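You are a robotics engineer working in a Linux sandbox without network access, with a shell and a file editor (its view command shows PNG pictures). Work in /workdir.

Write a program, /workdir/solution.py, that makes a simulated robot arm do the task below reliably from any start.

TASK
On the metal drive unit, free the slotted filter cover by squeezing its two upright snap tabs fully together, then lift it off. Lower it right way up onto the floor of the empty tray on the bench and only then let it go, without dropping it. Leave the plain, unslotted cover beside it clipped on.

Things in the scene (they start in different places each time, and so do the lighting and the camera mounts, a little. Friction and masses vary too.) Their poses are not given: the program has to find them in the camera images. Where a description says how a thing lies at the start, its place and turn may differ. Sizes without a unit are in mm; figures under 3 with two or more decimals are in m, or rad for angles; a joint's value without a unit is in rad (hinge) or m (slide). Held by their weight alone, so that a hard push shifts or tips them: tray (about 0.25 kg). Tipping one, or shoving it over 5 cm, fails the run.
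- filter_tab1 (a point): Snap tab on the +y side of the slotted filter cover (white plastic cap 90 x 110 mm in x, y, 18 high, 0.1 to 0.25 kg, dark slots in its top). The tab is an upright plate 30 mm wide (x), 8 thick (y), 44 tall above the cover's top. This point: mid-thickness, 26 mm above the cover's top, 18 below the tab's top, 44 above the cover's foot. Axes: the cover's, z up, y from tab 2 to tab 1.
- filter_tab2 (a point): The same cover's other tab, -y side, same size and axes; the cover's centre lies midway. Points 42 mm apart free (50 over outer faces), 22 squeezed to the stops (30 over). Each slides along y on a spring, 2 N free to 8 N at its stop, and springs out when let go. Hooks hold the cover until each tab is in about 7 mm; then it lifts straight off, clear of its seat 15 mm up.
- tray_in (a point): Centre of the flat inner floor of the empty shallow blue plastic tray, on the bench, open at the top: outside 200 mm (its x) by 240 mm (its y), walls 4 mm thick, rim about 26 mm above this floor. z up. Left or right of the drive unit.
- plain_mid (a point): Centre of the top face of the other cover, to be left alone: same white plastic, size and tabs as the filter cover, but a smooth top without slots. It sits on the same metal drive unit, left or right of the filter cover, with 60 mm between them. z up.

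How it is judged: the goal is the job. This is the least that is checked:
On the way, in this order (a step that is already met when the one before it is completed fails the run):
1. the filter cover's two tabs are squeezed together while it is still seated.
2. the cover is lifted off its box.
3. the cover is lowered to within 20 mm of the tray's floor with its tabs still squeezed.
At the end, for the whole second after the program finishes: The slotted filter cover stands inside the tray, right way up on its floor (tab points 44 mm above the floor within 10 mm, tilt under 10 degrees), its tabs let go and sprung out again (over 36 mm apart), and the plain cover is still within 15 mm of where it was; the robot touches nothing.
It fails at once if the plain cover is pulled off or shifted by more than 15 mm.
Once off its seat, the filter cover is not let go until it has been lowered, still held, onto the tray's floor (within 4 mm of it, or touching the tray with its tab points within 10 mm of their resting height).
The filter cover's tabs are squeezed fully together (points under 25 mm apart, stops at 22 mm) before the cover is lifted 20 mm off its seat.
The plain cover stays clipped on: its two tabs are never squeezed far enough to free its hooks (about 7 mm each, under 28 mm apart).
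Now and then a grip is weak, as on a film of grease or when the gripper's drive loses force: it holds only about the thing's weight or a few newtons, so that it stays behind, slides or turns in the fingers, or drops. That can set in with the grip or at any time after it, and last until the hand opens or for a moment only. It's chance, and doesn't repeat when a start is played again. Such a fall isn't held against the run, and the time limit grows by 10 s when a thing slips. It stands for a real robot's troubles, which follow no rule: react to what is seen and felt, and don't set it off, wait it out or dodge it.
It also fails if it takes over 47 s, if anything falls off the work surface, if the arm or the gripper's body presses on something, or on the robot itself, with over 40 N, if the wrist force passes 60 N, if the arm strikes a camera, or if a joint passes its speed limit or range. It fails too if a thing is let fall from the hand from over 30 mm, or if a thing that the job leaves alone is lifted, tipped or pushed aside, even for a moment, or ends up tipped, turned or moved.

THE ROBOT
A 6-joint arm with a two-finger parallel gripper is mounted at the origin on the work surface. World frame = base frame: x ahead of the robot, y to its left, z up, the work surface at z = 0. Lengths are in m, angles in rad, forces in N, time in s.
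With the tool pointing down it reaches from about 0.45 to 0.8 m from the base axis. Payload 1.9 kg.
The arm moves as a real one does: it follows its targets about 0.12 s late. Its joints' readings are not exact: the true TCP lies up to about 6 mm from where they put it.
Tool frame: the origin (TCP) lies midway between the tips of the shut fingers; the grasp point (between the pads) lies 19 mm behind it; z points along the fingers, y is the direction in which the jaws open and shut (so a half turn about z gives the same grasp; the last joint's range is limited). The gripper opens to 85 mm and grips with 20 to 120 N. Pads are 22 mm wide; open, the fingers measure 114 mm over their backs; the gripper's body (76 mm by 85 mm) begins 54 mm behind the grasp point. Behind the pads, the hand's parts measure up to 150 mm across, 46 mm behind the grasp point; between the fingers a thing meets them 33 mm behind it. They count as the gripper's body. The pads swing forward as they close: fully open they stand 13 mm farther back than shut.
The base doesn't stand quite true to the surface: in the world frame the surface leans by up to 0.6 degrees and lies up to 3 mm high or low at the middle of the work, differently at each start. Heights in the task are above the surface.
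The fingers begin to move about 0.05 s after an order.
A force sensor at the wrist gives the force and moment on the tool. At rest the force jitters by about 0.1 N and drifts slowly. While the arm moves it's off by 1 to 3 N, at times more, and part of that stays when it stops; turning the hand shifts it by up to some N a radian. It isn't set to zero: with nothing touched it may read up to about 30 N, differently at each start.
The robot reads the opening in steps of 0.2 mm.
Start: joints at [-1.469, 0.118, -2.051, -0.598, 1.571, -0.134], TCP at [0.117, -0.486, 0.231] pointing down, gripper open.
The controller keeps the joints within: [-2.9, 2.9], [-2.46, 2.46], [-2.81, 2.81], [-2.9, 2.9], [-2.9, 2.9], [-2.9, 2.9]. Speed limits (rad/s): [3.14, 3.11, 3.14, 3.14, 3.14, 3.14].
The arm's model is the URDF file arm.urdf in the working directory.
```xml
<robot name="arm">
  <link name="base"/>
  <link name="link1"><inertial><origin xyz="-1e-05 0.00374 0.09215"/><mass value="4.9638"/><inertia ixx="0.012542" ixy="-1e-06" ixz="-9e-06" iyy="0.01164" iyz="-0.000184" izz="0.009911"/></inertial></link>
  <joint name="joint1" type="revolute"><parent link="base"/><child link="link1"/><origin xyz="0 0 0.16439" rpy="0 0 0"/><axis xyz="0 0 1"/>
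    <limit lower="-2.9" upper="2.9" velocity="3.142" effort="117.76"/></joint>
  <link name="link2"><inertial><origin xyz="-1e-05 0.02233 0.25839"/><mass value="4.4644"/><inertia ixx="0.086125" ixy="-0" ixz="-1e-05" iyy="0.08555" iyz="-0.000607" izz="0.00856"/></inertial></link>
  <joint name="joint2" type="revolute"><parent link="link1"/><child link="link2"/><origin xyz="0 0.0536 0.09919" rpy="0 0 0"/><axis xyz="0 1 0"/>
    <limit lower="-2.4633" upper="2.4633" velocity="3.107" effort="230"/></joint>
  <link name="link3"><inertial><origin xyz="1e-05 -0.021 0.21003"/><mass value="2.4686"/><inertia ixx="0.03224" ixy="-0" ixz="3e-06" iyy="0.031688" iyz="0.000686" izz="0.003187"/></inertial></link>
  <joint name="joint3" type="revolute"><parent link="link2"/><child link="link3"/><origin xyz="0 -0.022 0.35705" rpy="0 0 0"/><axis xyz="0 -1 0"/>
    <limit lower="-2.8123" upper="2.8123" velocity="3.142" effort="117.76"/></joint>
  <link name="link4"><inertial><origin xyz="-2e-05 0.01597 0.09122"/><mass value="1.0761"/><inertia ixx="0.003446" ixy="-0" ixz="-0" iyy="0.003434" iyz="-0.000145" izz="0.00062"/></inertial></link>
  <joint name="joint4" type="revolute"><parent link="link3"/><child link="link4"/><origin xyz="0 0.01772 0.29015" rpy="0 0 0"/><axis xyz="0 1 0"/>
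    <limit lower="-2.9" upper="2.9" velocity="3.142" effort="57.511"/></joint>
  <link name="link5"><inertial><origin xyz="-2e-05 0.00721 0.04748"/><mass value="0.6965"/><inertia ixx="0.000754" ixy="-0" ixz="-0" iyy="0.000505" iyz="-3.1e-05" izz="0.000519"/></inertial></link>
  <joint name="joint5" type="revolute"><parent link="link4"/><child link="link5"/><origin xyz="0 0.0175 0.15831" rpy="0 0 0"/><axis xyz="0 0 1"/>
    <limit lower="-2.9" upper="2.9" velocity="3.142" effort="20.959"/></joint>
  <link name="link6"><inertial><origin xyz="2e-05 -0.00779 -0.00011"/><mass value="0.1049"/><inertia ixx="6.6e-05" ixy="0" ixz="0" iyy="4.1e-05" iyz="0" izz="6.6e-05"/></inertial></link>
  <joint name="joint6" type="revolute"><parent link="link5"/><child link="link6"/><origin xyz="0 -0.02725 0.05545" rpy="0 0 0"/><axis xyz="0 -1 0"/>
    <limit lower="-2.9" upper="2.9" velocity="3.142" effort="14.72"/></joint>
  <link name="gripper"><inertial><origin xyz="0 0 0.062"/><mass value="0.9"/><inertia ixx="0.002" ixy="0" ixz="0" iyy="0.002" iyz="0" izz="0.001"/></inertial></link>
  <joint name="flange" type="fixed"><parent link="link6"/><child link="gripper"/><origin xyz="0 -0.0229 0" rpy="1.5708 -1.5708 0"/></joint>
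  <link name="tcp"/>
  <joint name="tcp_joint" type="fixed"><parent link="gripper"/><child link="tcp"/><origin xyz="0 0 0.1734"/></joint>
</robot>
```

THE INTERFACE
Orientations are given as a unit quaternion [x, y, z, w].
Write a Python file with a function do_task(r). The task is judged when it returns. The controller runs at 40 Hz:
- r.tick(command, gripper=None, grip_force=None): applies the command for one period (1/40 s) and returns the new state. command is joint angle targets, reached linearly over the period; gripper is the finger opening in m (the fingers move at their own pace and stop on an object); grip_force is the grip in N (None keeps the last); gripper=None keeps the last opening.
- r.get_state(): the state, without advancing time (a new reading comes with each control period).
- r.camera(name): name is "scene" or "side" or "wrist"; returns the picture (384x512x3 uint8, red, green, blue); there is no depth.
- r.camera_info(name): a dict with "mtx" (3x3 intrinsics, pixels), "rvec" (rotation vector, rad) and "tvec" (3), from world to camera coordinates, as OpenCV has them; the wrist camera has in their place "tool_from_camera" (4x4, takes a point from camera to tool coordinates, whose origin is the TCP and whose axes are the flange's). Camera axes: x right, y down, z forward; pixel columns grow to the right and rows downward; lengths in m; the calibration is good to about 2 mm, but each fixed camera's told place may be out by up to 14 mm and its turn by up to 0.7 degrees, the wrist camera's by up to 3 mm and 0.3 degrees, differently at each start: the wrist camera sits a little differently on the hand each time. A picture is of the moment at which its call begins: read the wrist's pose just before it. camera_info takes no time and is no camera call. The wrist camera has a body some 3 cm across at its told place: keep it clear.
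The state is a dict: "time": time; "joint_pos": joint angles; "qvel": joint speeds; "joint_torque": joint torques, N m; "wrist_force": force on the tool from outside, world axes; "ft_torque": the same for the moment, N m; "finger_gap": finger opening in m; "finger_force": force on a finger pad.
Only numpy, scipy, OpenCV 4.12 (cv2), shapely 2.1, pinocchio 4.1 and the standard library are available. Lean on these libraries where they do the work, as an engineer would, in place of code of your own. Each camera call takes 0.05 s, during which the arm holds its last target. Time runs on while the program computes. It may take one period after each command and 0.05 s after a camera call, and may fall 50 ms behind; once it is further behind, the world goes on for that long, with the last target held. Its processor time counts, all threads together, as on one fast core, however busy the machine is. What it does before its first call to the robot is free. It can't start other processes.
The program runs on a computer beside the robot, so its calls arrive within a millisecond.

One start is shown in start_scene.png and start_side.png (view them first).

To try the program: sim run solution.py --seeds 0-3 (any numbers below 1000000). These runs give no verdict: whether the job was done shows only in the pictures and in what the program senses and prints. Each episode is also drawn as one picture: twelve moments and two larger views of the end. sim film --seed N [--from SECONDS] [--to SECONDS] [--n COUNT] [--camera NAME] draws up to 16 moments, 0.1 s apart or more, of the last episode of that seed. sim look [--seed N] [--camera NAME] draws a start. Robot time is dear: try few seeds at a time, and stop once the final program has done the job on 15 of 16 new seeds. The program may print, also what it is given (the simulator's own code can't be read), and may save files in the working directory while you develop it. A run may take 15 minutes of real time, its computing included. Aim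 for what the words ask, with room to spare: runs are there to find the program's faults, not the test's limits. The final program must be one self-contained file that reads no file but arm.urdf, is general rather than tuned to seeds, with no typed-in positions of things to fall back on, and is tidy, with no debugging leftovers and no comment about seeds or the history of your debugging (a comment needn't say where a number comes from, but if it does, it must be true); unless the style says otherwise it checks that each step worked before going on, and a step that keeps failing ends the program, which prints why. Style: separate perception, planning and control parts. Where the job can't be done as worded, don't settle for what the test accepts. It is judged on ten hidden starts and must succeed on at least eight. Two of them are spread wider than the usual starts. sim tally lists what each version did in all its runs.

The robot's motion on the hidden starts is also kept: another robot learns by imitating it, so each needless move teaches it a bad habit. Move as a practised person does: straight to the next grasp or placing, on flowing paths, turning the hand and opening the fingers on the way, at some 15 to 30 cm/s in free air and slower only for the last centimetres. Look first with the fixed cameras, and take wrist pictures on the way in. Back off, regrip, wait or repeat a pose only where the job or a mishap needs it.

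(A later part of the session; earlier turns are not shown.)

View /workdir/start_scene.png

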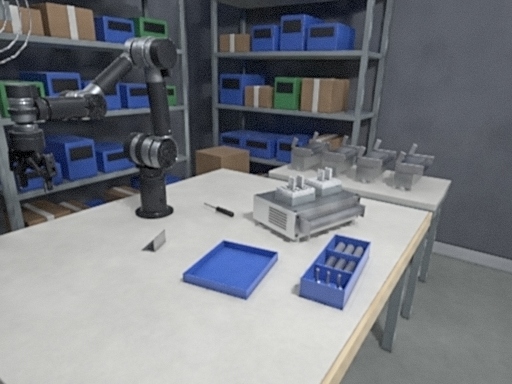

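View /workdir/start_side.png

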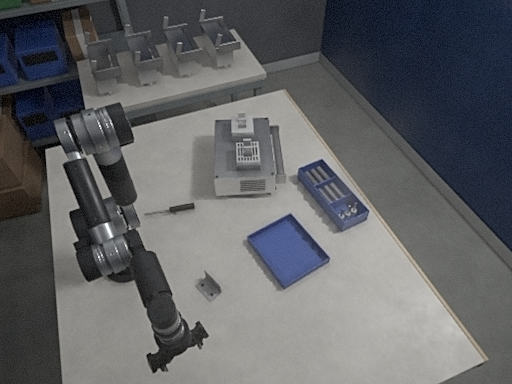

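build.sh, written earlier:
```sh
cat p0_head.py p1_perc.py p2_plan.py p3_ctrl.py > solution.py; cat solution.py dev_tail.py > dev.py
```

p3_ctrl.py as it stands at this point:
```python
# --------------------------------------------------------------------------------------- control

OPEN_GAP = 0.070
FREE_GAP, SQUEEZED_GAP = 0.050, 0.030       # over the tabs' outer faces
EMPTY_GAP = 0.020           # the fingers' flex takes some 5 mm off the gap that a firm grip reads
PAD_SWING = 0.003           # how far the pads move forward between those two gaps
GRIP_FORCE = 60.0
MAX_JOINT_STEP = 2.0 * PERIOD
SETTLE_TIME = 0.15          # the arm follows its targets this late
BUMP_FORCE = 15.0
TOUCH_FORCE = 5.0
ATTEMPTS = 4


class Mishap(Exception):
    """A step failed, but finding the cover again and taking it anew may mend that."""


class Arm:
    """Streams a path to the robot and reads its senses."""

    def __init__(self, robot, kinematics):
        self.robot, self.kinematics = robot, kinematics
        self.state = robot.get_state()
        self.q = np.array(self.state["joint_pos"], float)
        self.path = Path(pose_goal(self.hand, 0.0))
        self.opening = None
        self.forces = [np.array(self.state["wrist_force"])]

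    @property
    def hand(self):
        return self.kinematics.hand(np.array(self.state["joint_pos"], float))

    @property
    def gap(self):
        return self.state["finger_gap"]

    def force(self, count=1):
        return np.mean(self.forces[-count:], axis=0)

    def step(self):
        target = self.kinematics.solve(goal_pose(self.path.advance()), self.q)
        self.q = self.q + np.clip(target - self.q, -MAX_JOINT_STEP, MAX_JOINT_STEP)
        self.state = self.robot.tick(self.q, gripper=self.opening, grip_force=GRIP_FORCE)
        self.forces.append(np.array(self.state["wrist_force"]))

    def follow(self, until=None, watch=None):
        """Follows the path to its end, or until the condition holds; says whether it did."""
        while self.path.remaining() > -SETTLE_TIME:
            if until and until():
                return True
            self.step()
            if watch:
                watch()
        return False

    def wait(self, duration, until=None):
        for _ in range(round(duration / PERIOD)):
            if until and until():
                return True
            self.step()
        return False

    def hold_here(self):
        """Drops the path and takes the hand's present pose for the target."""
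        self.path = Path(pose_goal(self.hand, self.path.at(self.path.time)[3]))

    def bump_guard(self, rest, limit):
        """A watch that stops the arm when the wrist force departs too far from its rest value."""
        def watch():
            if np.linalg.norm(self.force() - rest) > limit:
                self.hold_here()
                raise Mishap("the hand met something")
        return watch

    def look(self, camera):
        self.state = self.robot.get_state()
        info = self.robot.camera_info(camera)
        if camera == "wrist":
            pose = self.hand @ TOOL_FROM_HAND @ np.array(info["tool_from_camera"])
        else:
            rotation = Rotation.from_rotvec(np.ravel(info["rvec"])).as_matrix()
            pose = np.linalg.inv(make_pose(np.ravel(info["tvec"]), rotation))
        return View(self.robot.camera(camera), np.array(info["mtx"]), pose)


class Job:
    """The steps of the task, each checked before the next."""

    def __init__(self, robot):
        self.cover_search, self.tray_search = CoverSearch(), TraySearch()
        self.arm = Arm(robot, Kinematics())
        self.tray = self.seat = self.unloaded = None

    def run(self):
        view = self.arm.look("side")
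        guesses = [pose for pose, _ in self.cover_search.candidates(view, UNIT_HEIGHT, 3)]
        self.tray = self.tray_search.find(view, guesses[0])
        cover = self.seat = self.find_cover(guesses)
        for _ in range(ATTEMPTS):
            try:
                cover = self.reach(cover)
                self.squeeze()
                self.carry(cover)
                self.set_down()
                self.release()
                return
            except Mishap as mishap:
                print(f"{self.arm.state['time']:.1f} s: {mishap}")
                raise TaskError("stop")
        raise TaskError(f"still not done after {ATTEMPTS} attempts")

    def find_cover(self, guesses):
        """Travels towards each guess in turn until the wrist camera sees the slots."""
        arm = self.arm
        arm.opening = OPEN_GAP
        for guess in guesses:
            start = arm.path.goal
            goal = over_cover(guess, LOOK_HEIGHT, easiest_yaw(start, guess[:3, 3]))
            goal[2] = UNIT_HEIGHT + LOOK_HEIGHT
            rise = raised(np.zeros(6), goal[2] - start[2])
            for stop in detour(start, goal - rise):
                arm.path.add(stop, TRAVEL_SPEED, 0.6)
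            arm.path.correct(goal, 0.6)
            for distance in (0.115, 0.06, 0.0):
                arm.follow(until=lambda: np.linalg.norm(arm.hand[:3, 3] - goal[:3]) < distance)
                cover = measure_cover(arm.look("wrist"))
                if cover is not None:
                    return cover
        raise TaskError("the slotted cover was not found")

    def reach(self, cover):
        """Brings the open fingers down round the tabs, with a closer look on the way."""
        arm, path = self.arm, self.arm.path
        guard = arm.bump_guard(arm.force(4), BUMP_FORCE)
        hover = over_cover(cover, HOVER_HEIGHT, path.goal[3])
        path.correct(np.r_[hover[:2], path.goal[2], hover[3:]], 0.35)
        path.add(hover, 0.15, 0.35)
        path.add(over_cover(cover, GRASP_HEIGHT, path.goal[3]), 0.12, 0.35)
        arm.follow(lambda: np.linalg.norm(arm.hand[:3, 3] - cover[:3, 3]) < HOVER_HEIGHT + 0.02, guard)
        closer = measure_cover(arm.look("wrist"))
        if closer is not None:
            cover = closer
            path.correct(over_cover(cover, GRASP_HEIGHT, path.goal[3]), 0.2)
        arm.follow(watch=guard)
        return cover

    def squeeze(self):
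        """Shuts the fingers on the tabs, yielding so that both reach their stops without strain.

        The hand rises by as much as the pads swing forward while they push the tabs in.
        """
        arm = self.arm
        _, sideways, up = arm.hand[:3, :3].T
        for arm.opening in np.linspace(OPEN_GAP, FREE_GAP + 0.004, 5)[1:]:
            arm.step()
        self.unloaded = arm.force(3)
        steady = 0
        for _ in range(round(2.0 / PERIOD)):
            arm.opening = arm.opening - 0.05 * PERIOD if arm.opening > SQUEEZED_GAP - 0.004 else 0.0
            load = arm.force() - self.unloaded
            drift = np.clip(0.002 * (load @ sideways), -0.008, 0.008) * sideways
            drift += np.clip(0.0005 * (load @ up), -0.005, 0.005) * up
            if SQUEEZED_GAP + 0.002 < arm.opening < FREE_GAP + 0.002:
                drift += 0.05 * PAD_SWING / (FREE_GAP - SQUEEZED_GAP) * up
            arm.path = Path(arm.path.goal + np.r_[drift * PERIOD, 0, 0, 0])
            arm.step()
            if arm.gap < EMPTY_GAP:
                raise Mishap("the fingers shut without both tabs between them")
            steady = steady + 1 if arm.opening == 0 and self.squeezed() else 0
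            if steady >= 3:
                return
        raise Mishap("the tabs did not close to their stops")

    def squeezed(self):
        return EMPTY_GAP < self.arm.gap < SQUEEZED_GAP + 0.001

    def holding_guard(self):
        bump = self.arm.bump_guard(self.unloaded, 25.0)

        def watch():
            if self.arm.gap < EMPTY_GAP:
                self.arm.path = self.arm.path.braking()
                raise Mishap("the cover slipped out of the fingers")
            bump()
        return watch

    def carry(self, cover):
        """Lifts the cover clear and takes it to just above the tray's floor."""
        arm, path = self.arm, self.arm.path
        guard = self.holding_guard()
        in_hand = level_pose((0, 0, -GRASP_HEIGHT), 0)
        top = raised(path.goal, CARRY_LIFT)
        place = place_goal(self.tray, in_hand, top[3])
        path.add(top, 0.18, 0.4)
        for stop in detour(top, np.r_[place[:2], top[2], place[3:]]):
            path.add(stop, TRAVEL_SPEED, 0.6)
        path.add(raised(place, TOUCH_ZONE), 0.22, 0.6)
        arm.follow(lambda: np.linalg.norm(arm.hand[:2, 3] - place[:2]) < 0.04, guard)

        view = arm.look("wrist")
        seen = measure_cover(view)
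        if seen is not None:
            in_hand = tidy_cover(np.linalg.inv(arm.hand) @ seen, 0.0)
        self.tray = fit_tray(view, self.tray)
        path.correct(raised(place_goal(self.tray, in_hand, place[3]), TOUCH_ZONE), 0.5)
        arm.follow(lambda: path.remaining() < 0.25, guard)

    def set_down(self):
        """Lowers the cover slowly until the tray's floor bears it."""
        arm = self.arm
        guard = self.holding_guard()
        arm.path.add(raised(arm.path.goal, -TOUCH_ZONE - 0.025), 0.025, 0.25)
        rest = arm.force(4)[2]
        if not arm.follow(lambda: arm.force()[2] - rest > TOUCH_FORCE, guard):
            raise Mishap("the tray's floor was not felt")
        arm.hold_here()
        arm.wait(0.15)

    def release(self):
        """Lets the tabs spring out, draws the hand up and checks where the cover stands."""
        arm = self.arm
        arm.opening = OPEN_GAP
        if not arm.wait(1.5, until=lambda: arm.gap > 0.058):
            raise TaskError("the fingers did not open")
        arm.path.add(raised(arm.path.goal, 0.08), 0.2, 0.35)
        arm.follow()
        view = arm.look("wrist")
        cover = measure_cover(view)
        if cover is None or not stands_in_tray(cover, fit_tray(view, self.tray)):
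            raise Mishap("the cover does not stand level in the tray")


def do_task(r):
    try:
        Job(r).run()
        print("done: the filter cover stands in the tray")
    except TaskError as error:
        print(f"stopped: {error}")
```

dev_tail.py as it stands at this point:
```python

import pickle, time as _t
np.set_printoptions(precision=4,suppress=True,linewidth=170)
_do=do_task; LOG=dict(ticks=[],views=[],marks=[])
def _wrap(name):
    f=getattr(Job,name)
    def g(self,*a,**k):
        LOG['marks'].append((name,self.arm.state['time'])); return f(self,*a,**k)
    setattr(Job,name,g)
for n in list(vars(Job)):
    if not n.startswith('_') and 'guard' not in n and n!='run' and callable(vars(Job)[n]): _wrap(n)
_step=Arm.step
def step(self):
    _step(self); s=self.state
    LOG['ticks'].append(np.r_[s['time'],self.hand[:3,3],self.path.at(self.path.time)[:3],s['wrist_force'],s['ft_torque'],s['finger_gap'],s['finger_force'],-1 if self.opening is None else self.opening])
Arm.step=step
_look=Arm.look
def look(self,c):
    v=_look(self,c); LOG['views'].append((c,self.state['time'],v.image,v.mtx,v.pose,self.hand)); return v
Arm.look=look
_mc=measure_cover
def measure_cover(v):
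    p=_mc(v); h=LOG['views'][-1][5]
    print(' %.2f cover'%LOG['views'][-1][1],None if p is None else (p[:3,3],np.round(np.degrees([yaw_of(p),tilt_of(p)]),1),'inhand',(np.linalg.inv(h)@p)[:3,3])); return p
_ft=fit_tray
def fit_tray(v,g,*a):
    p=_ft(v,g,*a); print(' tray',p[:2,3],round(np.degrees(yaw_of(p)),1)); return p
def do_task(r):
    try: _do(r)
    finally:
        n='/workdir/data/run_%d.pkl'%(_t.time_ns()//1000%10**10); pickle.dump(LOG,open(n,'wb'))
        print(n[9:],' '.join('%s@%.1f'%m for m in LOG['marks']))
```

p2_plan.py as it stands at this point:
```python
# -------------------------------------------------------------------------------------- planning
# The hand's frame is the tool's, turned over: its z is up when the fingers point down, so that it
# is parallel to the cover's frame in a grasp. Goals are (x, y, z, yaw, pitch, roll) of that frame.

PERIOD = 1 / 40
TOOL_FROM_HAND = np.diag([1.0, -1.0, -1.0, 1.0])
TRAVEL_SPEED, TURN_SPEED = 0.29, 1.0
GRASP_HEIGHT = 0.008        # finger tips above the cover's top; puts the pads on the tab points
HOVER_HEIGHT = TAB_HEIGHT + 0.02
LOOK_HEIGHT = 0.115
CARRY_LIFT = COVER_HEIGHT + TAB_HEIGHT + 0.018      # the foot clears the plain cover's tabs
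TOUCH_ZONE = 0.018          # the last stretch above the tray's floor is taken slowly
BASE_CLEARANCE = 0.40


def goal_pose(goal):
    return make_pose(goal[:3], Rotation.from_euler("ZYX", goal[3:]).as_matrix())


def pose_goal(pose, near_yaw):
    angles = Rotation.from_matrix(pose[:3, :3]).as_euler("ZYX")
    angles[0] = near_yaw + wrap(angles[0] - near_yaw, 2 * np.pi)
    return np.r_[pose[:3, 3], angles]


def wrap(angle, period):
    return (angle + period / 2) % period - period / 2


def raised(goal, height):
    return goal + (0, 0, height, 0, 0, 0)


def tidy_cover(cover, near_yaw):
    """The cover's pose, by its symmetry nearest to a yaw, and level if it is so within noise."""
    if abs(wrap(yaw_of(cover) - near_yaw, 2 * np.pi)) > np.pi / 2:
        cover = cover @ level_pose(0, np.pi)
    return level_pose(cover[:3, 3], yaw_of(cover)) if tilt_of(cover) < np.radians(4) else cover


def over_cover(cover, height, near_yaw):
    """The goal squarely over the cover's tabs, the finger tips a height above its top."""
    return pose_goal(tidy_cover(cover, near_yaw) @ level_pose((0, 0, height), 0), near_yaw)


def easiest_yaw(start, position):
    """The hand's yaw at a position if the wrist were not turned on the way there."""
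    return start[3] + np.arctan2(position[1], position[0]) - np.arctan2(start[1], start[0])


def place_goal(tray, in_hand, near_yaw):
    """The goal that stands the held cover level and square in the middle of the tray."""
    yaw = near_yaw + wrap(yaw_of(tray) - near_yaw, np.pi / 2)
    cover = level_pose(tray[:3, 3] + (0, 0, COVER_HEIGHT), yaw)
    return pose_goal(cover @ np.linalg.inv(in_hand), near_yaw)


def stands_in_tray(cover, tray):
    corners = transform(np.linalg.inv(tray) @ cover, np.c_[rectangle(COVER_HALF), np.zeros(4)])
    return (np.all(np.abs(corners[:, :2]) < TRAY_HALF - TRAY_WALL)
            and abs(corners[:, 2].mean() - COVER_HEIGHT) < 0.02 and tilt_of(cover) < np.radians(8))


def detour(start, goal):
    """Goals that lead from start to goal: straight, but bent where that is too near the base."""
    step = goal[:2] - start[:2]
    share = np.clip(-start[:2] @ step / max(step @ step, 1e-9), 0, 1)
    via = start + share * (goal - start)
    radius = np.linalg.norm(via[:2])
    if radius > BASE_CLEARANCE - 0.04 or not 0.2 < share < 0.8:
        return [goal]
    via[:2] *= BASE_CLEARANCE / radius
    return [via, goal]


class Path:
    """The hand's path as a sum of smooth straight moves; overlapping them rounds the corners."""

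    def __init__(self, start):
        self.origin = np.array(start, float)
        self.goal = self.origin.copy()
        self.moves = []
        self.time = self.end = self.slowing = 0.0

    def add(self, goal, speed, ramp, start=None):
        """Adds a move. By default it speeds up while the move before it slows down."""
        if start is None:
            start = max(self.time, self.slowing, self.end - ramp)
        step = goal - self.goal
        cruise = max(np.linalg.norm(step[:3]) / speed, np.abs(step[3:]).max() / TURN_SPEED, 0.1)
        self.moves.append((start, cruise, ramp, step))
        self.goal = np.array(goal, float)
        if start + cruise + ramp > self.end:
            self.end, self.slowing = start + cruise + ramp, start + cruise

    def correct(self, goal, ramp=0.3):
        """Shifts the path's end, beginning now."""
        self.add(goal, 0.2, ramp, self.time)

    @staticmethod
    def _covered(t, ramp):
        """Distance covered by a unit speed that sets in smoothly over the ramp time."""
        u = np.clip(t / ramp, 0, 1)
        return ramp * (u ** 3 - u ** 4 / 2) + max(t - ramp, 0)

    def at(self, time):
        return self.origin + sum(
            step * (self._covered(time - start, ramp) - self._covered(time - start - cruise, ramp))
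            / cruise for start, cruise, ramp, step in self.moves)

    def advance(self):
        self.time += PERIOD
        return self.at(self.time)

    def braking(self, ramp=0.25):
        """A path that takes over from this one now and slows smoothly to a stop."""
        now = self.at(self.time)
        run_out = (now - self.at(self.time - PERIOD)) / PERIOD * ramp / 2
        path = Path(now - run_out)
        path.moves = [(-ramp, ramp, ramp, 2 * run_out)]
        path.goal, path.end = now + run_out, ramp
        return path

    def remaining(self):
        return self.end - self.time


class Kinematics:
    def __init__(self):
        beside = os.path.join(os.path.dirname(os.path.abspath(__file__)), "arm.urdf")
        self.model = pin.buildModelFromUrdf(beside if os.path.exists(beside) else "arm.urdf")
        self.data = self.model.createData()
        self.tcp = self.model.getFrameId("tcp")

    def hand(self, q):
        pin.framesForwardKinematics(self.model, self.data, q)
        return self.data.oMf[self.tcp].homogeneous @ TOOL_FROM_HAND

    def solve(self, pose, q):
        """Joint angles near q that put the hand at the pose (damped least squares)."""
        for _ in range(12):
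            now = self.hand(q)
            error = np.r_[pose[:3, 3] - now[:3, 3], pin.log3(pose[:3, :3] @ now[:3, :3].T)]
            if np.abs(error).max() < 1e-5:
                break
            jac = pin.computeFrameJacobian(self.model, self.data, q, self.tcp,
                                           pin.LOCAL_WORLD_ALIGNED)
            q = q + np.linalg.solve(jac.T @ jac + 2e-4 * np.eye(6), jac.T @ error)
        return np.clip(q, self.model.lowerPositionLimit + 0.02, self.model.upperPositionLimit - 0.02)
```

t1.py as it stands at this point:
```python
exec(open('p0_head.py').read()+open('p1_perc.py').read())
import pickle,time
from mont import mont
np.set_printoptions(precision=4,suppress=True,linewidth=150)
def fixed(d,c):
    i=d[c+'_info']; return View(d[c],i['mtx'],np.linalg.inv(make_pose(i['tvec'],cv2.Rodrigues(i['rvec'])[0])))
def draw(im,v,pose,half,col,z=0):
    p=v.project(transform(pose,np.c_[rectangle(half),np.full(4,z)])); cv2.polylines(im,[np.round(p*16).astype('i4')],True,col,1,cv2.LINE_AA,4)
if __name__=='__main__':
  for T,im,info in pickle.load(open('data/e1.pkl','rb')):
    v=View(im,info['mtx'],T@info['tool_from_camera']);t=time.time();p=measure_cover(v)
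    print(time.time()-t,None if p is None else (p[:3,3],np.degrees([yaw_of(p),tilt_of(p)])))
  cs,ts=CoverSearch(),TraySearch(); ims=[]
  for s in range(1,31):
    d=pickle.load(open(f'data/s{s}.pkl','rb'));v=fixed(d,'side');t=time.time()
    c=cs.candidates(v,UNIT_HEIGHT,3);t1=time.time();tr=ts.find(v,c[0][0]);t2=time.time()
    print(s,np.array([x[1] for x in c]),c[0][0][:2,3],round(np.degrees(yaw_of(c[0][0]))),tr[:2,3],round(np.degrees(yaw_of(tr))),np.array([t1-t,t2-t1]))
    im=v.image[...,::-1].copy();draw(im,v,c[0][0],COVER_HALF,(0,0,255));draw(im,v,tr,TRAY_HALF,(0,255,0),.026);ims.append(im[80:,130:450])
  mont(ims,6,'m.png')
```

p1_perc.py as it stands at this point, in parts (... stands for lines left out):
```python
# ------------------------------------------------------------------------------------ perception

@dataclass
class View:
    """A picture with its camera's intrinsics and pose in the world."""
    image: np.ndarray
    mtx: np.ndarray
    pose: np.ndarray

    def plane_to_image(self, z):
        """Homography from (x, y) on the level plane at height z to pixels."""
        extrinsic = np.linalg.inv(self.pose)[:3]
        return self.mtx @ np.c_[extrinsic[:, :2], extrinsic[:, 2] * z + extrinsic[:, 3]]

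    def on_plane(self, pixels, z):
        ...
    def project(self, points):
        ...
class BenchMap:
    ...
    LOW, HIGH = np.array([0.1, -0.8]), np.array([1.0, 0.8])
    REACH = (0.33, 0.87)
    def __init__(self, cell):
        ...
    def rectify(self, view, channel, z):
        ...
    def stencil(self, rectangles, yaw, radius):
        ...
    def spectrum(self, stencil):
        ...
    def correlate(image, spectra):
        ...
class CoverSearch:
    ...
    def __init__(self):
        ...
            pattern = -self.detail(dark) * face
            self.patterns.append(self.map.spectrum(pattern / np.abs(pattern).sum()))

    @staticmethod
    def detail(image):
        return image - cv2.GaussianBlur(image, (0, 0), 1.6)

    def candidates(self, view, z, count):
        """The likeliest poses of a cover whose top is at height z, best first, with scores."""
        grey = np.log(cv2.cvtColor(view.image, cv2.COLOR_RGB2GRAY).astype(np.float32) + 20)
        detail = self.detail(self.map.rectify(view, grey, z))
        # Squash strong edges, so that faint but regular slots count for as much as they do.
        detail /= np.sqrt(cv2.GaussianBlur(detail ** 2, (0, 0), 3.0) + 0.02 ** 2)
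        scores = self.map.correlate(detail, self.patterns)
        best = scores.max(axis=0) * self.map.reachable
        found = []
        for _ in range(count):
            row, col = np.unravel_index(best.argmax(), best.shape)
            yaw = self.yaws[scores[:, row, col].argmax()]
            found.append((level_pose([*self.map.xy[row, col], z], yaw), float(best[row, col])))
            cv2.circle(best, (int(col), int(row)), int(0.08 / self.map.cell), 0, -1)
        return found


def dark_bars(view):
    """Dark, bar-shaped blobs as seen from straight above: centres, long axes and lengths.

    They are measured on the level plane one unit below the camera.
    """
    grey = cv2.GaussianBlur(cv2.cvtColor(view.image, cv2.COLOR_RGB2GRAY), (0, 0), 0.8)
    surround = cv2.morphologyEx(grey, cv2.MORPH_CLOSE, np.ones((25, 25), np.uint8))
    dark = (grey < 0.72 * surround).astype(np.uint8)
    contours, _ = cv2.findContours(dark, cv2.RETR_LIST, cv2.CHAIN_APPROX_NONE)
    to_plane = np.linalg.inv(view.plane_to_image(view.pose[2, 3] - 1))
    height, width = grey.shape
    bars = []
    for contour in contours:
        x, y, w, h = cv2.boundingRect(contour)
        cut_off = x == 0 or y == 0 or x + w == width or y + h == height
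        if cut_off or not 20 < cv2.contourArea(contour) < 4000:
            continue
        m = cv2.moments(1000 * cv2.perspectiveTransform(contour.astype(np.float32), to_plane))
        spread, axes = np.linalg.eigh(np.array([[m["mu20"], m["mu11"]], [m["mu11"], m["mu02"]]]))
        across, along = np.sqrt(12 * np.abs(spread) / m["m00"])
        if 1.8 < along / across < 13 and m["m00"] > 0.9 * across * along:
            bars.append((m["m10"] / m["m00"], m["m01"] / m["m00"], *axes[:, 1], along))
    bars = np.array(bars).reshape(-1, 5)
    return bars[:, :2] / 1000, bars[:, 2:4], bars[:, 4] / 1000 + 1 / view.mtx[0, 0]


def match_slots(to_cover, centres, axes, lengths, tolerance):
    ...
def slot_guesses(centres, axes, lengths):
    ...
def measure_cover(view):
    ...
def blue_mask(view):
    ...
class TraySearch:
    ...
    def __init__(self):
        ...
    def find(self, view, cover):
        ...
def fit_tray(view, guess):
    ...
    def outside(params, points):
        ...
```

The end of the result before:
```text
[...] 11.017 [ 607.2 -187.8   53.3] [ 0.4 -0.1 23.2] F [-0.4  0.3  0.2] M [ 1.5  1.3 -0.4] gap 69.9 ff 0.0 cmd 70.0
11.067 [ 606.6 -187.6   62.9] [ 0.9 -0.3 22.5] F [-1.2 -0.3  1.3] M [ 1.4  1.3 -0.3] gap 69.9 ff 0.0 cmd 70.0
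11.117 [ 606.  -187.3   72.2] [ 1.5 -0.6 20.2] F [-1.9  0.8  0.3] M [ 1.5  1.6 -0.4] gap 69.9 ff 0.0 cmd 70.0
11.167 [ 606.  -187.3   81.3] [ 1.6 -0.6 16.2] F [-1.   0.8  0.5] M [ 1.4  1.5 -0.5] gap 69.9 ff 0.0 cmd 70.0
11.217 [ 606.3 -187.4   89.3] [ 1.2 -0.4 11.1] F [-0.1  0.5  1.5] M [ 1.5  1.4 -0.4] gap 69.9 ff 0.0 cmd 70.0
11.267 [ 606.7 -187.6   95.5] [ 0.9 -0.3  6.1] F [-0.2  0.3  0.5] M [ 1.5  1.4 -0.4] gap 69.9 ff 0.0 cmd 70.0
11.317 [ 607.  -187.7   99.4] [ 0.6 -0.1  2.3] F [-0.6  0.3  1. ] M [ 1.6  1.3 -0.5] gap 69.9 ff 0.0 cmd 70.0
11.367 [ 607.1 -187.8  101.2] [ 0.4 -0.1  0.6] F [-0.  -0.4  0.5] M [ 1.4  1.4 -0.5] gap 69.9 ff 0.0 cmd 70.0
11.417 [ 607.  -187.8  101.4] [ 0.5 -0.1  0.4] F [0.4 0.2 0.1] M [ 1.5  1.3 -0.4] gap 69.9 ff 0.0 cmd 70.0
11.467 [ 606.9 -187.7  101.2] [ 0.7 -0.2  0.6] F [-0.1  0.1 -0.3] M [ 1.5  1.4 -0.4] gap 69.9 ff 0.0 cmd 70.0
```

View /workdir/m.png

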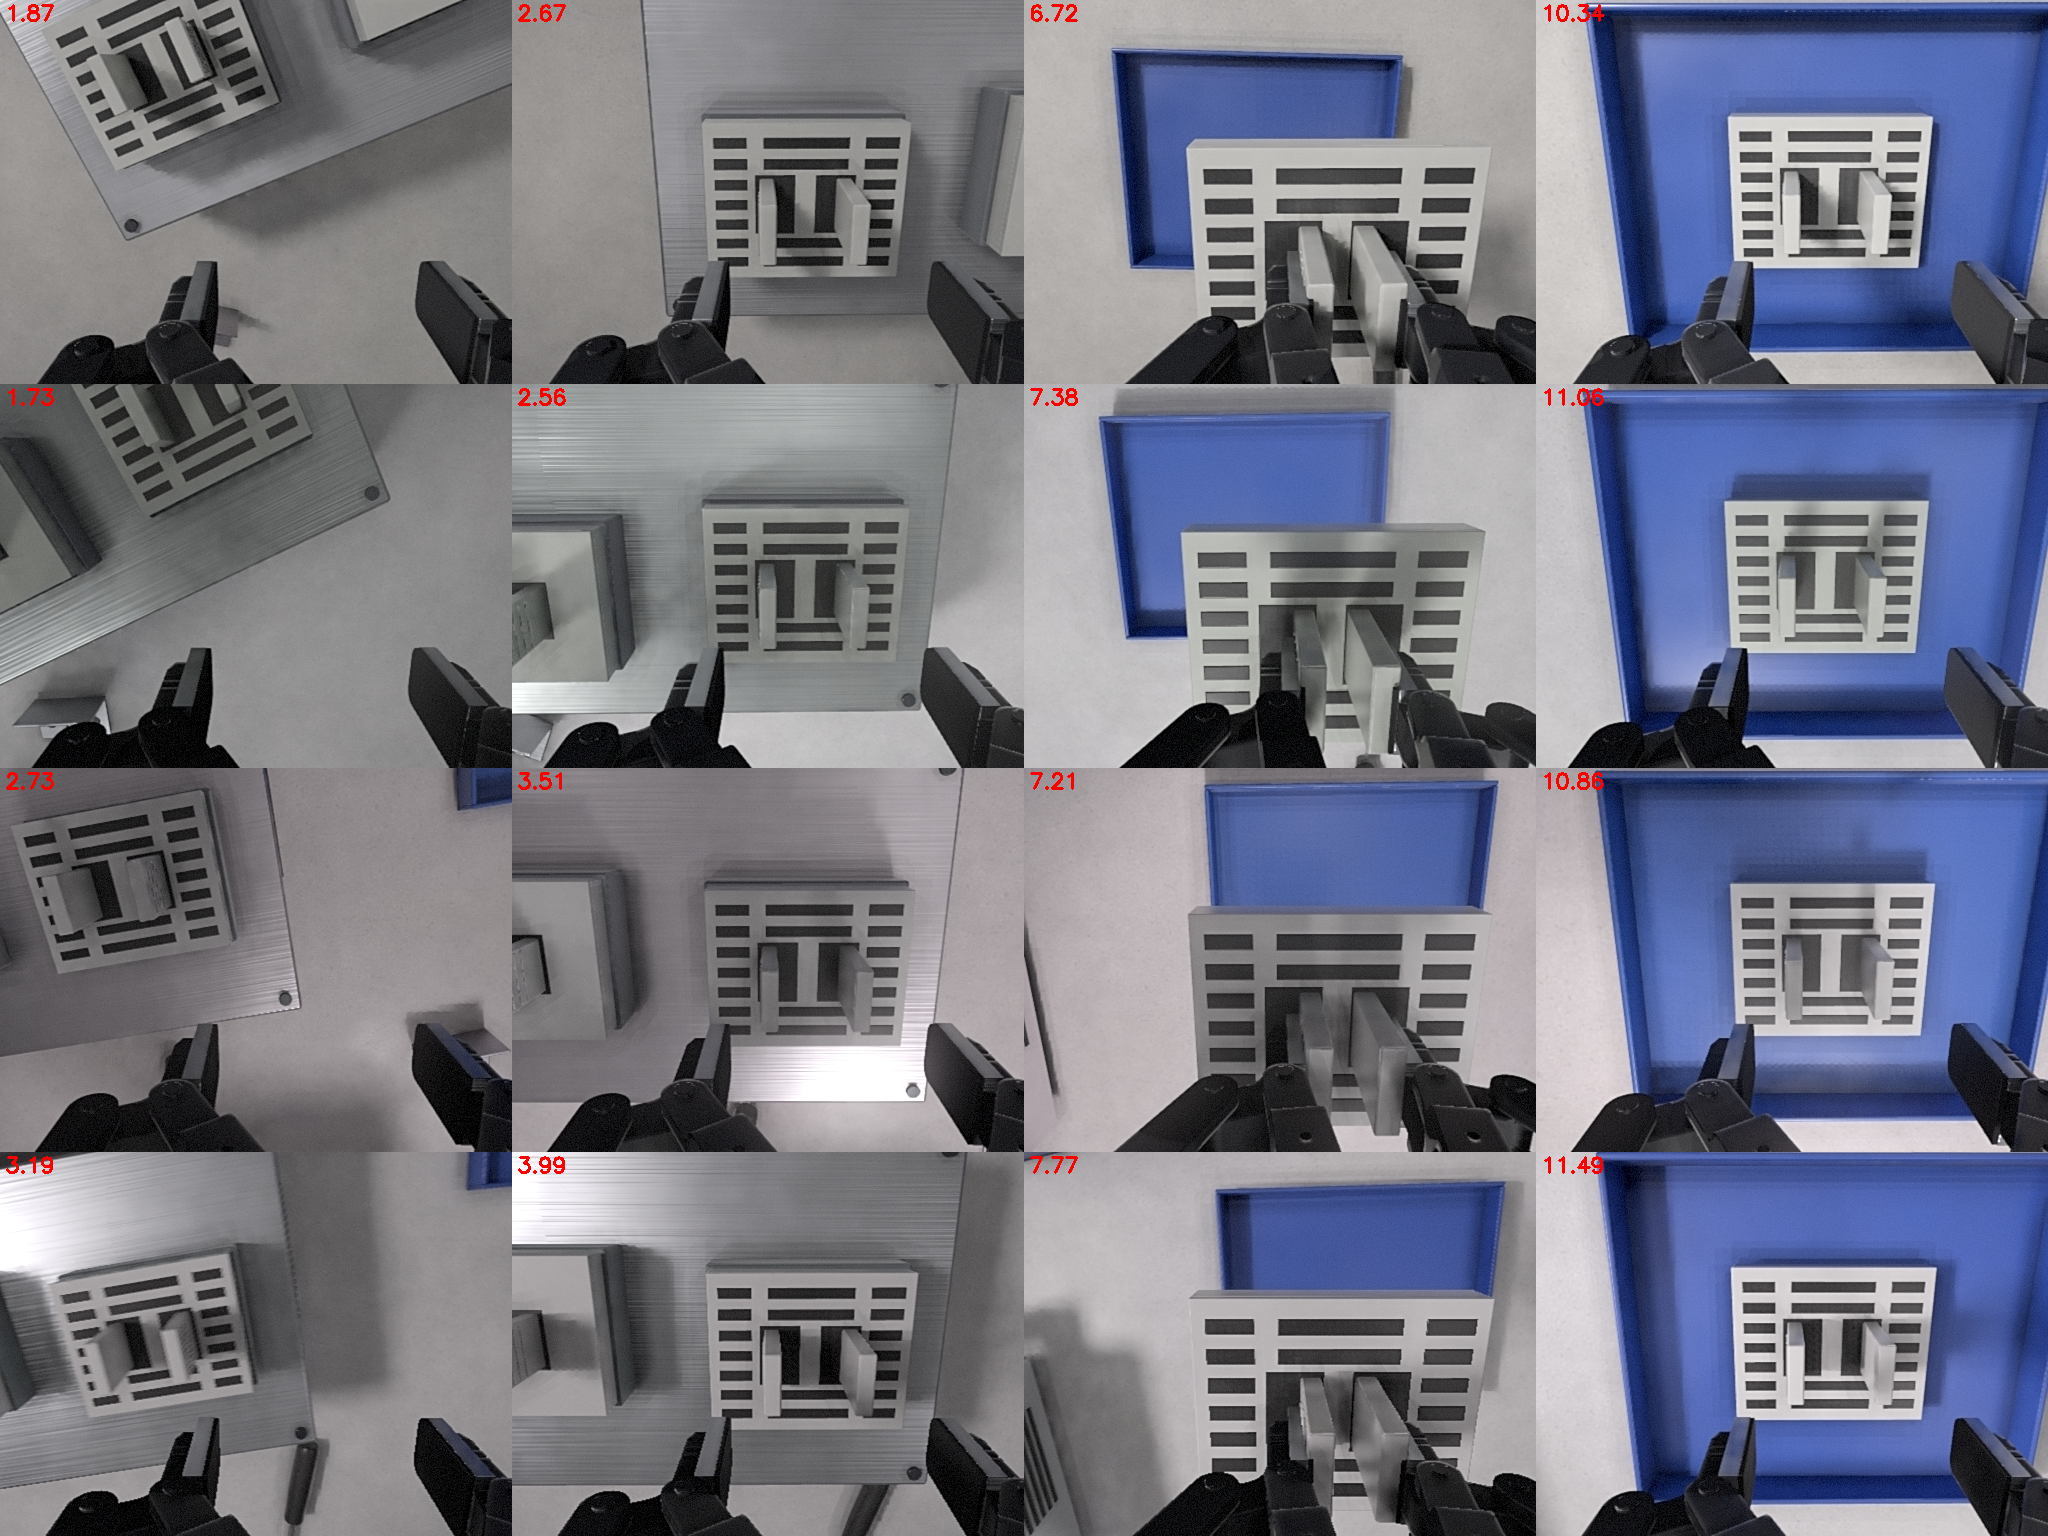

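```bash
cd /workdir; python3 - <<'E'
s=open('p3_ctrl.py').read()
a=s.index("class Job:"); b=s.index("    def squeeze(self)")
s=s[:a]+'''class Job:
    """The steps of the task, each checked before the next."""

    def __init__(self, robot):
        self.cover_search, self.tray_search = CoverSearch(), TraySearch()
        self.arm = Arm(robot, Kinematics())
        self.tray = None
        self.unloaded = None        # wrist force with the hand empty, at the last grasp
        self.holding = False

    def run(self):
        view = self.arm.look("side")
        guesses = self.cover_search.candidates(view, [UNIT_HEIGHT], 3)
        self.tray = self.tray_search.find(view, guesses[0])
        cover = self.find_cover(guesses)
        for attempt in range(ATTEMPTS):
            try:
                if not self.holding:
                    self.reach(self.find_again() if attempt else cover)
                    self.squeeze()
                self.carry()
                self.set_down()
                self.release()
                return
            except Mishap as mishap:
                print(f"{self.arm.state['time']:.1f} s: {mishap}")
        raise TaskError(f"still not done after {ATTEMPTS} attempts")

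    def find_cover(self, guesses):
        """Travels towards each guess in turn until the wrist camera sees the slots."""
        arm, path = self.arm, self.arm.path
        arm.opening = OPEN_GAP
        for guess in guesses:
            start = path.goal
            goal = over_cover(guess, 0.0, easiest_yaw(start, guess[:3, 3]))
            goal[2] = start[2]
            for stop in detour(start, goal):
                path.add(stop, TRAVEL_SPEED, 0.6)
            path.correct(at_height(goal, UNIT_HEIGHT + LOOK_HEIGHT), 0.6)
            for distance in (0.115, 0.06, 0.0):
                arm.follow(lambda: np.linalg.norm(arm.hand[:2, 3] - goal[:2]) < distance)
                cover = measure_cover(arm.look("wrist"))
                if cover is not None:
                    return cover
        raise TaskError("the slotted cover is not to be seen right way up")

    def find_again(self):
        """After a mishap: looks for the cover from here, then from higher up, then from afar."""
        arm, path = self.arm, self.arm.path
        above_tabs = TRAY_FLOOR + COVER_HEIGHT + HOVER_HEIGHT
        if arm.gap < EMPTY_GAP and path.goal[2] < above_tabs:
            path.add(at_height(path.goal, above_tabs), 0.2, 0.3)
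            arm.follow()
        arm.open_fingers()
        arm.follow()
        cover = measure_cover(arm.look("wrist"))
        if cover is None:
            path.add(at_height(upright(path.goal), UNIT_HEIGHT + 1.5 * LOOK_HEIGHT), 0.25, 0.4)
            arm.follow(watch=arm.bump_guard(arm.force(4), BUMP_FORCE))
            cover = measure_cover(arm.look("wrist"))
        if cover is None:
            heights = [COVER_HEIGHT, UNIT_HEIGHT - COVER_HEIGHT]
            cover = self.find_cover(self.cover_search.candidates(arm.look("side"), heights, 3))
        return cover

    def reach(self, cover):
        """Brings the open fingers down round the tabs, with a closer look on the way."""
        arm, path = self.arm, self.arm.path
        if tilt_of(cover) > MAX_GRASP_TILT:
            raise TaskError("the cover lies too steeply to be taken by its tabs")
        guard = arm.bump_guard(arm.force(4), BUMP_FORCE)
        yaw = easiest_yaw(path.goal, cover[:3, 3]) if abs(arm.q[5]) < np.pi / 2 else path.goal[3] + arm.q[5]
        hover, grasp = (over_cover(cover, height, yaw) for height in (HOVER_HEIGHT, GRASP_HEIGHT))
        if path.goal[2] > hover[2]:
            path.correct(at_height(hover, path.goal[2]), 0.35)
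            path.add(hover, 0.2, 0.35)
        elif not lined_up(path.goal, grasp):
            path.add(at_height(path.goal, hover[2]), 0.15, 0.3)
            path.add(hover, 0.15, 0.3)
        path.add(grasp, 0.12, 0.35)
        if path.remaining() > 1.0:
            arm.follow(lambda: path.remaining() < 0.7, guard)
            closer = measure_cover(arm.look("wrist"))
            if closer is not None:
                if np.linalg.norm(closer[:3, 3] - cover[:3, 3]) > 0.015:
                    arm.path = path.braking()
                    raise Mishap("the cover is not where it was first seen")
                path.correct(over_cover(closer, GRASP_HEIGHT, grasp[3]), 0.2)
        arm.follow(watch=guard)

'''+s[b:]
a=s.index("    def squeezed(self)"); b=s.index("def do_task")
s=s[:a]+'''    def squeezed(self):
        return EMPTY_GAP < self.arm.gap < SQUEEZED_GAP + 0.001

    def holding_guard(self):
        """A watch for the cover's loss and for its running into something."""
        arm = self.arm
        bump = arm.bump_guard(self.unloaded, CARRY_BUMP_FORCE)

        def watch():
            if arm.gap < EMPTY_GAP:
                self.holding = False
                if arm.hand[2, 3] > UNIT_HEIGHT:
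                    arm.path = arm.path.braking()
                else:
                    arm.hold_here()
                raise Mishap("the cover slipped out of the fingers")
            bump()
        return watch

    def carry(self):
        """Lifts the cover clear and takes it to just above the tray's floor."""
        arm, path = self.arm, self.arm.path
        guard = self.holding_guard()
        start = path.goal
        place = place_goal(self.tray, NOMINAL_GRASP, start[3])
        top = at_height(start, carry_height(start, self.tray))
        path.add(top, 0.18, 0.4)
        for stop in detour(top, at_height(place, top[2])):
            path.add(stop, TRAVEL_SPEED, 0.6)
        path.add(raised(place, TOUCH_ZONE), 0.22, 0.6)

        # Until the cover has come free it may be let go and taken anew.
        arm.follow(lambda: arm.hand[2, 3] > start[2] + 0.008, guard)
        self.holding = True

        arm.follow(lambda: np.linalg.norm(arm.hand[:2, 3] - place[:2]) < 0.04, guard)
        view = arm.look("wrist")
        self.tray = fit_tray(view, self.tray)
        arm.step()
        self.aim_at_tray(view)
        if path.remaining() > 1.0:
            arm.follow(lambda: path.remaining() < 0.55, guard)
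            self.aim_at_tray(arm.look("wrist"))
        arm.follow(lambda: path.remaining() < 0.25, guard)

    def aim_at_tray(self, view):
        """Corrects the descent for how the cover sits in the hand in this wrist view."""
        path = self.arm.path
        seen = measure_cover(view)
        if seen is None:
            return
        in_hand = tidy_cover(np.linalg.inv(view.hand) @ seen, 0.0)
        goal = raised(place_goal(self.tray, in_hand, path.goal[3]), TOUCH_ZONE)
        if np.linalg.norm(in_hand[:3, 3]) < 0.06 and not lined_up(path.goal, goal, 0.003):
            path.correct(goal, 0.35)

    def set_down(self):
        """Lowers the cover slowly until the tray's floor bears it, and goes on bearing it."""
        arm = self.arm
        guard = self.holding_guard()
        lowest = raised(arm.path.goal, -TOUCH_ZONE - 0.025)
        for _ in range(3):
            arm.path.add(lowest, 0.022, 0.25)
            if not arm.follow(lambda: arm.force()[2] - arm.past_force()[2] > TOUCH_FORCE, guard):
                break
            hanging = arm.past_force()[2]
            arm.hold_here()
            arm.wait(0.1)
            if arm.force(2)[2] - hanging > TOUCH_FORCE / 2:
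                return
        raise Mishap("the tray's floor was not felt")

    def release(self):
        """Lets the tabs spring out, draws the hand up and checks how the cover stands."""
        arm = self.arm
        lowered_squeezed = self.squeezed()
        self.holding = False
        arm.open_fingers()
        if not lowered_squeezed:
            raise Mishap("the grip had given way before the cover was down")
        arm.path.add(pose_goal(arm.hand @ level_pose((0, 0, 0.07), 0), arm.path.goal[3]), 0.2, 0.35)
        arm.follow()
        view = arm.look("wrist")
        cover = measure_cover(view)
        if cover is None or not stands_in_tray(cover, fit_tray(view, self.tray)):
            raise Mishap("the cover does not stand level in the tray")


'''+s[b:]
s=s.replace('''    def step(self):''','''    def past_force(self):
        """The wrist force over the last half second, which a sudden touch has not yet changed."""
        return np.median(self.forces[-20:], axis=0)

    def step(self):''')
s=s.replace('''    def hold_here(self):''','''    def open_fingers(self):
        self.opening = OPEN_GAP
        if not self.wait(2.0, until=lambda: self.gap > FREE_GAP + 0.008):
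            raise TaskError("the fingers did not open")

    def hold_here(self):''')
s=s.replace("return View(self.robot.camera(camera), np.array(info[\"mtx\"]), pose)","return View(self.robot.camera(camera), np.array(info[\"mtx\"]), pose, self.hand)")
s=s.replace("BUMP_FORCE = 15.0\nTOUCH_FORCE = 5.0\nATTEMPTS = 4","BUMP_FORCE, CARRY_BUMP_FORCE = 15.0, 25.0\nTOUCH_FORCE = 6.5\nATTEMPTS = 5")
s=s.replace("        yaw = easiest_yaw(path.goal, cover[:3, 3]) if abs(arm.q[5]) < np.pi / 2 else path.goal[3] + arm.q[5]\n","        yaw = path.goal[3] + (arm.q[5] if abs(arm.q[5]) > 1.3 else 0)      # spares the last joint\n")
open('p3_ctrl.py','w').write(s)

s=open('p2_plan.py').read()
s=s.replace("TOUCH_ZONE = 0.018 ","TOUCH_ZONE = 0.010 ")
s=s.replace("BASE_CLEARANCE = 0.40\n","BASE_CLEARANCE = 0.40\nMAX_GRASP_TILT = np.radians(50)\nNOMINAL_GRASP = level_pose((0, 0, -GRASP_HEIGHT), 0)        # the cover in the hand's frame\n")
s=s.replace('''def tidy_cover(''','''def at_height(goal, height):
    return np.r_[goal[:2], height, goal[3:]]


def upright(goal):
    return np.r_[goal[:4], 0, 0]


def lined_up(goal, other, along=np.inf):
    """Whether two goals agree but for a small shift, or one along the fingers."""
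    offset = np.linalg.inv(goal_pose(other)) @ goal_pose(goal)
    return (np.linalg.norm(offset[:2, 3]) < 0.005 and abs(offset[2, 3]) < along
            and Rotation.from_matrix(offset[:3, :3]).magnitude() < np.radians(4))


def tidy_cover(''')
s=s.replace('''def stands_in_tray(''','''def carry_height(start, tray):
    """The hand's height for the carry: over the drive unit, or from the tray's side over its rim."""
    if start[2] < UNIT_HEIGHT / 2 and np.linalg.norm(start[:2] - tray[:2, 3]) < 0.25:
        return start[2] + TRAY_RIM + 0.025
    return max(UNIT_HEIGHT + GRASP_HEIGHT + CARRY_LIFT, start[2] + min(CARRY_LIFT, 0.04))


def stands_in_tray(''').replace("min(CARRY_LIFT, 0.04)","0.04")
open('p2_plan.py','w').write(s)

s=open('p1_perc.py').read()
s=s.replace('''pose in the world."""
    image: np.ndarray
    mtx: np.ndarray
    pose: np.ndarray
''','''pose in the world, and the hand's pose then."""
    image: np.ndarray
    mtx: np.ndarray
    pose: np.ndarray
    hand: np.ndarray
''')
a=s.index("    def candidates("); b=s.index("def dark_bars")
s=s[:a]+'''    def peaks(self, view, z, count):
        """The best matches, as (score, pose), for a cover whose top is at height z."""
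        grey = np.log(cv2.cvtColor(view.image, cv2.COLOR_RGB2GRAY).astype(np.float32) + 20)
        detail = self.detail(self.map.rectify(view, grey, z))
        # Even out the contrast, so that faint but regular slots outscore strong edges.
        detail /= np.sqrt(cv2.GaussianBlur(detail ** 2, (0, 0), 3.0) + 0.02 ** 2)
        scores = self.map.correlate(detail, self.patterns)
        best = scores.max(axis=0) * self.map.reachable
        for _ in range(count):
            row, col = np.unravel_index(best.argmax(), best.shape)
            yaw = self.yaws[scores[:, row, col].argmax()]
            yield best[row, col], level_pose([*self.map.xy[row, col], z], yaw)
            cv2.circle(best, (int(col), int(row)), int(0.08 / self.map.cell), 0, -1)

    def candidates(self, view, heights, count):
        """The likeliest poses of a cover whose top is at one of the heights, best first."""
        found = [peak for z in heights for peak in self.peaks(view, z, count)]
        return [pose for _, pose in sorted(found, key=lambda peak: -peak[0])[:count]]


'''+s[b:]
open('p1_perc.py','w').write(s)
E
sed -i "s/and 'guard' not in n/and 'guard' not in n and n not in ('squeezed','aim_at_tray')/" dev_tail.py
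sh build.sh; sim run dev.py --seeds 5-12 | grep -v '^seed.*drawn'
```

```text
seed 5: ran (10.95 s, 0.25 s of it while the program computed)
  peaks (forces smoothed over 0.04 s; joint_speed as a share of its limit): {'wrist_N': 15.87, 'joint_speed': 0.26}
  printed:
     tray [0.4915 0.1787] -9.5
     2.25 cover (array([ 0.4982, -0.092 ,  0.1579]), array([-10.7,   1.1]), 'inhand', array([ 0.0456,  0.0946, -0.1168]))
     2.90 cover (array([ 0.4971, -0.0929,  0.1579]), array([-10.3,   1.2]), 'inhand', array([-0.0027,  0.    , -0.0999]))
     tray [0.492  0.1686] -10.7
     6.22 cover (array([0.4904, 0.1389, 0.2345]), array([-10.,   1.]), 'inhand', array([-0.0001, -0.0019, -0.0095]))
     6.97 cover (array([0.4929, 0.171 , 0.1114]), array([-10.3,   0.9]), 'inhand', array([-0.0002, -0.0019, -0.0096]))
     9.60 cover (array([0.4917, 0.1685, 0.0141]), array([-10.7,   1.4]), 'inhand', array([ 0.0006, -0.0015, -0.0789]))
     tray [0.4986 0.1663] -11.5
    done: the filter cover stands in the tray
    data/run_7015469548.pkl find_cover@0.0 reach@2.2 squeeze@3.8 carry@4.5 set_down@7.3 release@8.4
seed 6: ran (11.72 s, 0.23 s of it while the program computed)
  peaks (forces smoothed over 0.04 s; joint_speed as a share of its limit): {'wrist_N': 17.06, 'joint_speed': 0.26}
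  printed:
     tray [ 0.4636 -0.2573] -4.4
     2.95 cover (array([0.5667, 0.1029, 0.165 ]), array([-3.1,  1.1]), 'inhand', array([ 0.0328,  0.0807, -0.1111]))
     3.58 cover (array([0.5663, 0.1015, 0.1648]), array([-2.8,  1.6]), 'inhand', array([-0.0014, -0.0002, -0.0993]))
     tray [ 0.45   -0.2697] -4.2
     7.20 cover (array([ 0.4724, -0.2207,  0.2353]), array([-4.4,  1.2]), 'inhand', array([ 0.0003, -0.0021, -0.0093]))
     7.97 cover (array([ 0.4507, -0.2703,  0.1086]), array([-4.2,  0.9]), 'inhand', array([ 0.0003, -0.0021, -0.0092]))
     10.38 cover (array([ 0.4501, -0.27  ,  0.0193]), array([-3.8,  1.1]), 'inhand', array([ 0.001 , -0.0026, -0.0789]))
     tray [ 0.4526 -0.2732] -4.8
    done: the filter cover stands in the tray
    data/run_7016148851.pkl find_cover@0.0 reach@3.0 squeeze@4.5 carry@5.2 set_down@8.3 release@9.2
seed 7: ran (10.68 s, 0.16 s of it while the program computed)
  peaks (forces smoothed over 0.04 s; joint_speed as a share of its limit): {'wrist_N': 19.81, 'joint_speed': 0.3}
  printed:
     tray [0.4357 0.2144] 7.2
     2.23 cover (array([ 0.4814, -0.0471,  0.1629]), array([8.5, 1. ]), 'inhand', array([ 0.0604,  0.0862, -0.1126]))
     2.88 cover (array([ 0.4805, -0.0489,  0.1629]), array([8.7, 0.9]), 'inhand', array([-0.0027,  0.0003, -0.0981]))
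     tray [0.4377 0.2067] 7.3
     6.16 cover (array([0.4408, 0.1754, 0.2345]), array([7.5, 0.5]), 'inhand', array([-0.    , -0.0001, -0.0096]))
     6.91 cover (array([0.4382, 0.2087, 0.1122]), array([7.4, 0.5]), 'inhand', array([-0.0001, -0.0002, -0.0097]))
     9.33 cover (array([0.4377, 0.2065, 0.0188]), array([7. , 1.8]), 'inhand', array([ 0.0009, -0.0001, -0.0789]))
     tray [0.4424 0.2066] 6.7
    done: the filter cover stands in the tray
    data/run_7015372677.pkl find_cover@0.0 reach@2.2 squeeze@3.8 carry@4.5 set_down@7.3 release@8.2
seed 8: ran (13.68 s, 0.18 s of it while the program computed)
  peaks (forces smoothed over 0.04 s; joint_speed as a share of its limit): {'wrist_N': 15.26, 'joint_speed': 0.28}
  printed:
     tray [ 0.4523 -0.2816] -4.0
     3.66 cover (array([0.5719, 0.3896, 0.1593]), array([28.6,  0.9]), 'inhand', array([ 0.0735,  0.103 , -0.1183]))
     4.31 cover (array([0.571 , 0.3864, 0.1586]), array([28.7,  1.3]), 'inhand', array([-0.002 , -0.0017, -0.0996]))
     tray [ 0.4453 -0.2716] -3.2
     9.03 cover (array([ 0.4564, -0.2451,  0.2359]), array([-2.5,  0.9]), 'inhand', array([-0.0003, -0.0002, -0.0084]))
     9.78 cover (array([ 0.4456, -0.2742,  0.1116]), array([-3.4,  0.6]), 'inhand', array([-0.0003, -0.0002, -0.0085]))
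     12.33 cover (array([ 0.4452, -0.2718,  0.0157]), array([-3.1,  1.1]), 'inhand', array([ 0.0006, -0.0009, -0.0778]))
     tray [ 0.4518 -0.2744] -4.0
    done: the filter cover stands in the tray
    data/run_7019564569.pkl find_cover@0.0 reach@3.7 squeeze@5.2 carry@6.0 set_down@10.1 release@11.2
seed 9: ran (11.42 s)
  peaks (forces smoothed over 0.04 s; joint_speed as a share of its limit): {'wrist_N': 11.97, 'joint_speed': 0.21}
  printed:
     tray [0.5654 0.3115] 9.1
     1.27 cover (array([ 0.4083, -0.3464,  0.1633]), array([-9.1,  0.5]), 'inhand', array([ 0.0722,  0.0874, -0.1151]))
     1.95 cover (array([ 0.4065, -0.3483,  0.1622]), array([-8.9,  1.5]), 'inhand', array([-0.0027,  0.    , -0.0989]))
     tray [0.5697 0.2838] 9.6
     6.65 cover (array([0.556 , 0.2712, 0.2368]), array([8. , 0.4]), 'inhand', array([-0.0006, -0.0024, -0.0087]))
     7.40 cover (array([0.5693, 0.2869, 0.1131]), array([9.7, 0.4]), 'inhand', array([-0.0006, -0.0024, -0.0087]))
     10.07 cover (array([0.57  , 0.2839, 0.0128]), array([9.7, 0.5]), 'inhand', array([ 0.0001, -0.0022, -0.0786]))
     tray [0.5709 0.2803] 9.8
    done: the filter cover stands in the tray
    data/run_7029212265.pkl find_cover@0.0 reach@1.3 squeeze@2.9 carry@3.6 set_down@7.8 release@8.9
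seed 10: ran (11.62 s)
  peaks (forces smoothed over 0.04 s; joint_speed as a share of its limit): {'wrist_N': 14.05, 'joint_speed': 0.26}
  printed:
     tray [ 0.5541 -0.1523] 5.6
     2.80 cover (array([0.5168, 0.1523, 0.1617]), array([-11.7,   0.6]), 'inhand', array([ 0.0174,  0.0819, -0.1128]))
     3.45 cover (array([0.5156, 0.1507, 0.1606]), array([-11.5,   1.9]), 'inhand', array([-0.0028, -0.0015, -0.0971]))
     tray [ 0.5429 -0.1728] 7.7
     6.88 cover (array([ 0.5486, -0.1139,  0.2356]), array([3.3, 0.8]), 'inhand', array([ 0.0003,  0.0007, -0.0089]))
     7.62 cover (array([ 0.5446, -0.1729,  0.1122]), array([7.7, 0.7]), 'inhand', array([ 0.0003,  0.0007, -0.0089]))
     10.28 cover (array([ 0.5431, -0.1726,  0.0138]), array([7.6, 1.6]), 'inhand', array([ 0.0012,  0.0005, -0.0782]))
     tray [ 0.5448 -0.1809] 7.6
    done: the filter cover stands in the tray
    data/run_7027985683.pkl find_cover@0.0 reach@2.8 squeeze@4.3 carry@5.1 set_down@8.0 release@9.1
seed 11: ran (12.77 s, 0.17 s of it while the program computed)
  peaks (forces smoothed over 0.04 s; joint_speed as a share of its limit): {'wrist_N': 16.06, 'joint_speed': 0.33}
  printed:
     tray [ 0.3773 -0.2699] -8.5
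     3.15 cover (array([0.4017, 0.2507, 0.156 ]), array([-11.3,   0.9]), 'inhand', array([-0.0293,  0.0922, -0.1184]))
     3.80 cover (array([0.4017, 0.2456, 0.1546]), array([-11.2,   2.3]), 'inhand', array([-0.0014, -0.0057, -0.1023]))
     tray [ 0.3656 -0.2769] -8.6
     8.00 cover (array([ 0.3775, -0.2364,  0.2342]), array([-8.8,  0.4]), 'inhand', array([ 0.0005, -0.0022, -0.0075]))
     8.75 cover (array([ 0.3664, -0.2775,  0.1085]), array([-8.7,  0.1]), 'inhand', array([ 0.0006, -0.0022, -0.0074]))
     11.43 cover (array([ 0.3647, -0.2764,  0.0124]), array([-8.7,  1.4]), 'inhand', array([ 0.001 , -0.0026, -0.0774]))
     tray [ 0.3735 -0.2826] -9.0
    done: the filter cover stands in the tray
    data/run_7032655390.pkl find_cover@0.0 reach@3.1 squeeze@4.7 carry@5.5 set_down@9.1 release@10.3
seed 12: ran (11.27 s, 0.2 s of it while the program computed)
  peaks (forces smoothed over 0.04 s; joint_speed as a share of its limit): {'wrist_N': 18.04, 'joint_speed': 0.28}
  printed:
     tray [0.3953 0.2995] -8.2
     1.77 cover (array([ 0.4749, -0.2495,  0.1657]), array([-3.6,  1. ]), 'inhand', array([ 0.0752,  0.0781, -0.1113]))
     2.40 cover (array([ 0.4733, -0.2501,  0.1651]), array([-3.8,  1.4]), 'inhand', array([-0.0021,  0.001 , -0.0969]))
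     tray [0.4084 0.2898] -9.2
     6.67 cover (array([0.3975, 0.264 , 0.2333]), array([-8.1,  0.6]), 'inhand', array([-0.0004, -0.0009, -0.0093]))
     7.40 cover (array([0.4077, 0.2923, 0.1136]), array([-9.1,  0.8]), 'inhand', array([-0.0004, -0.0009, -0.0093]))
     9.93 cover (array([0.4081, 0.2902, 0.0164]), array([-9.1,  0.5]), 'inhand', array([ 0.0001,  0.0001, -0.0787]))
     tray [0.4141 0.2874] -9.9
    done: the filter cover stands in the tray
    data/run_7032353386.pkl find_cover@0.0 reach@1.8 squeeze@3.3 carry@4.0 set_down@7.8 release@8.8
8 run
```

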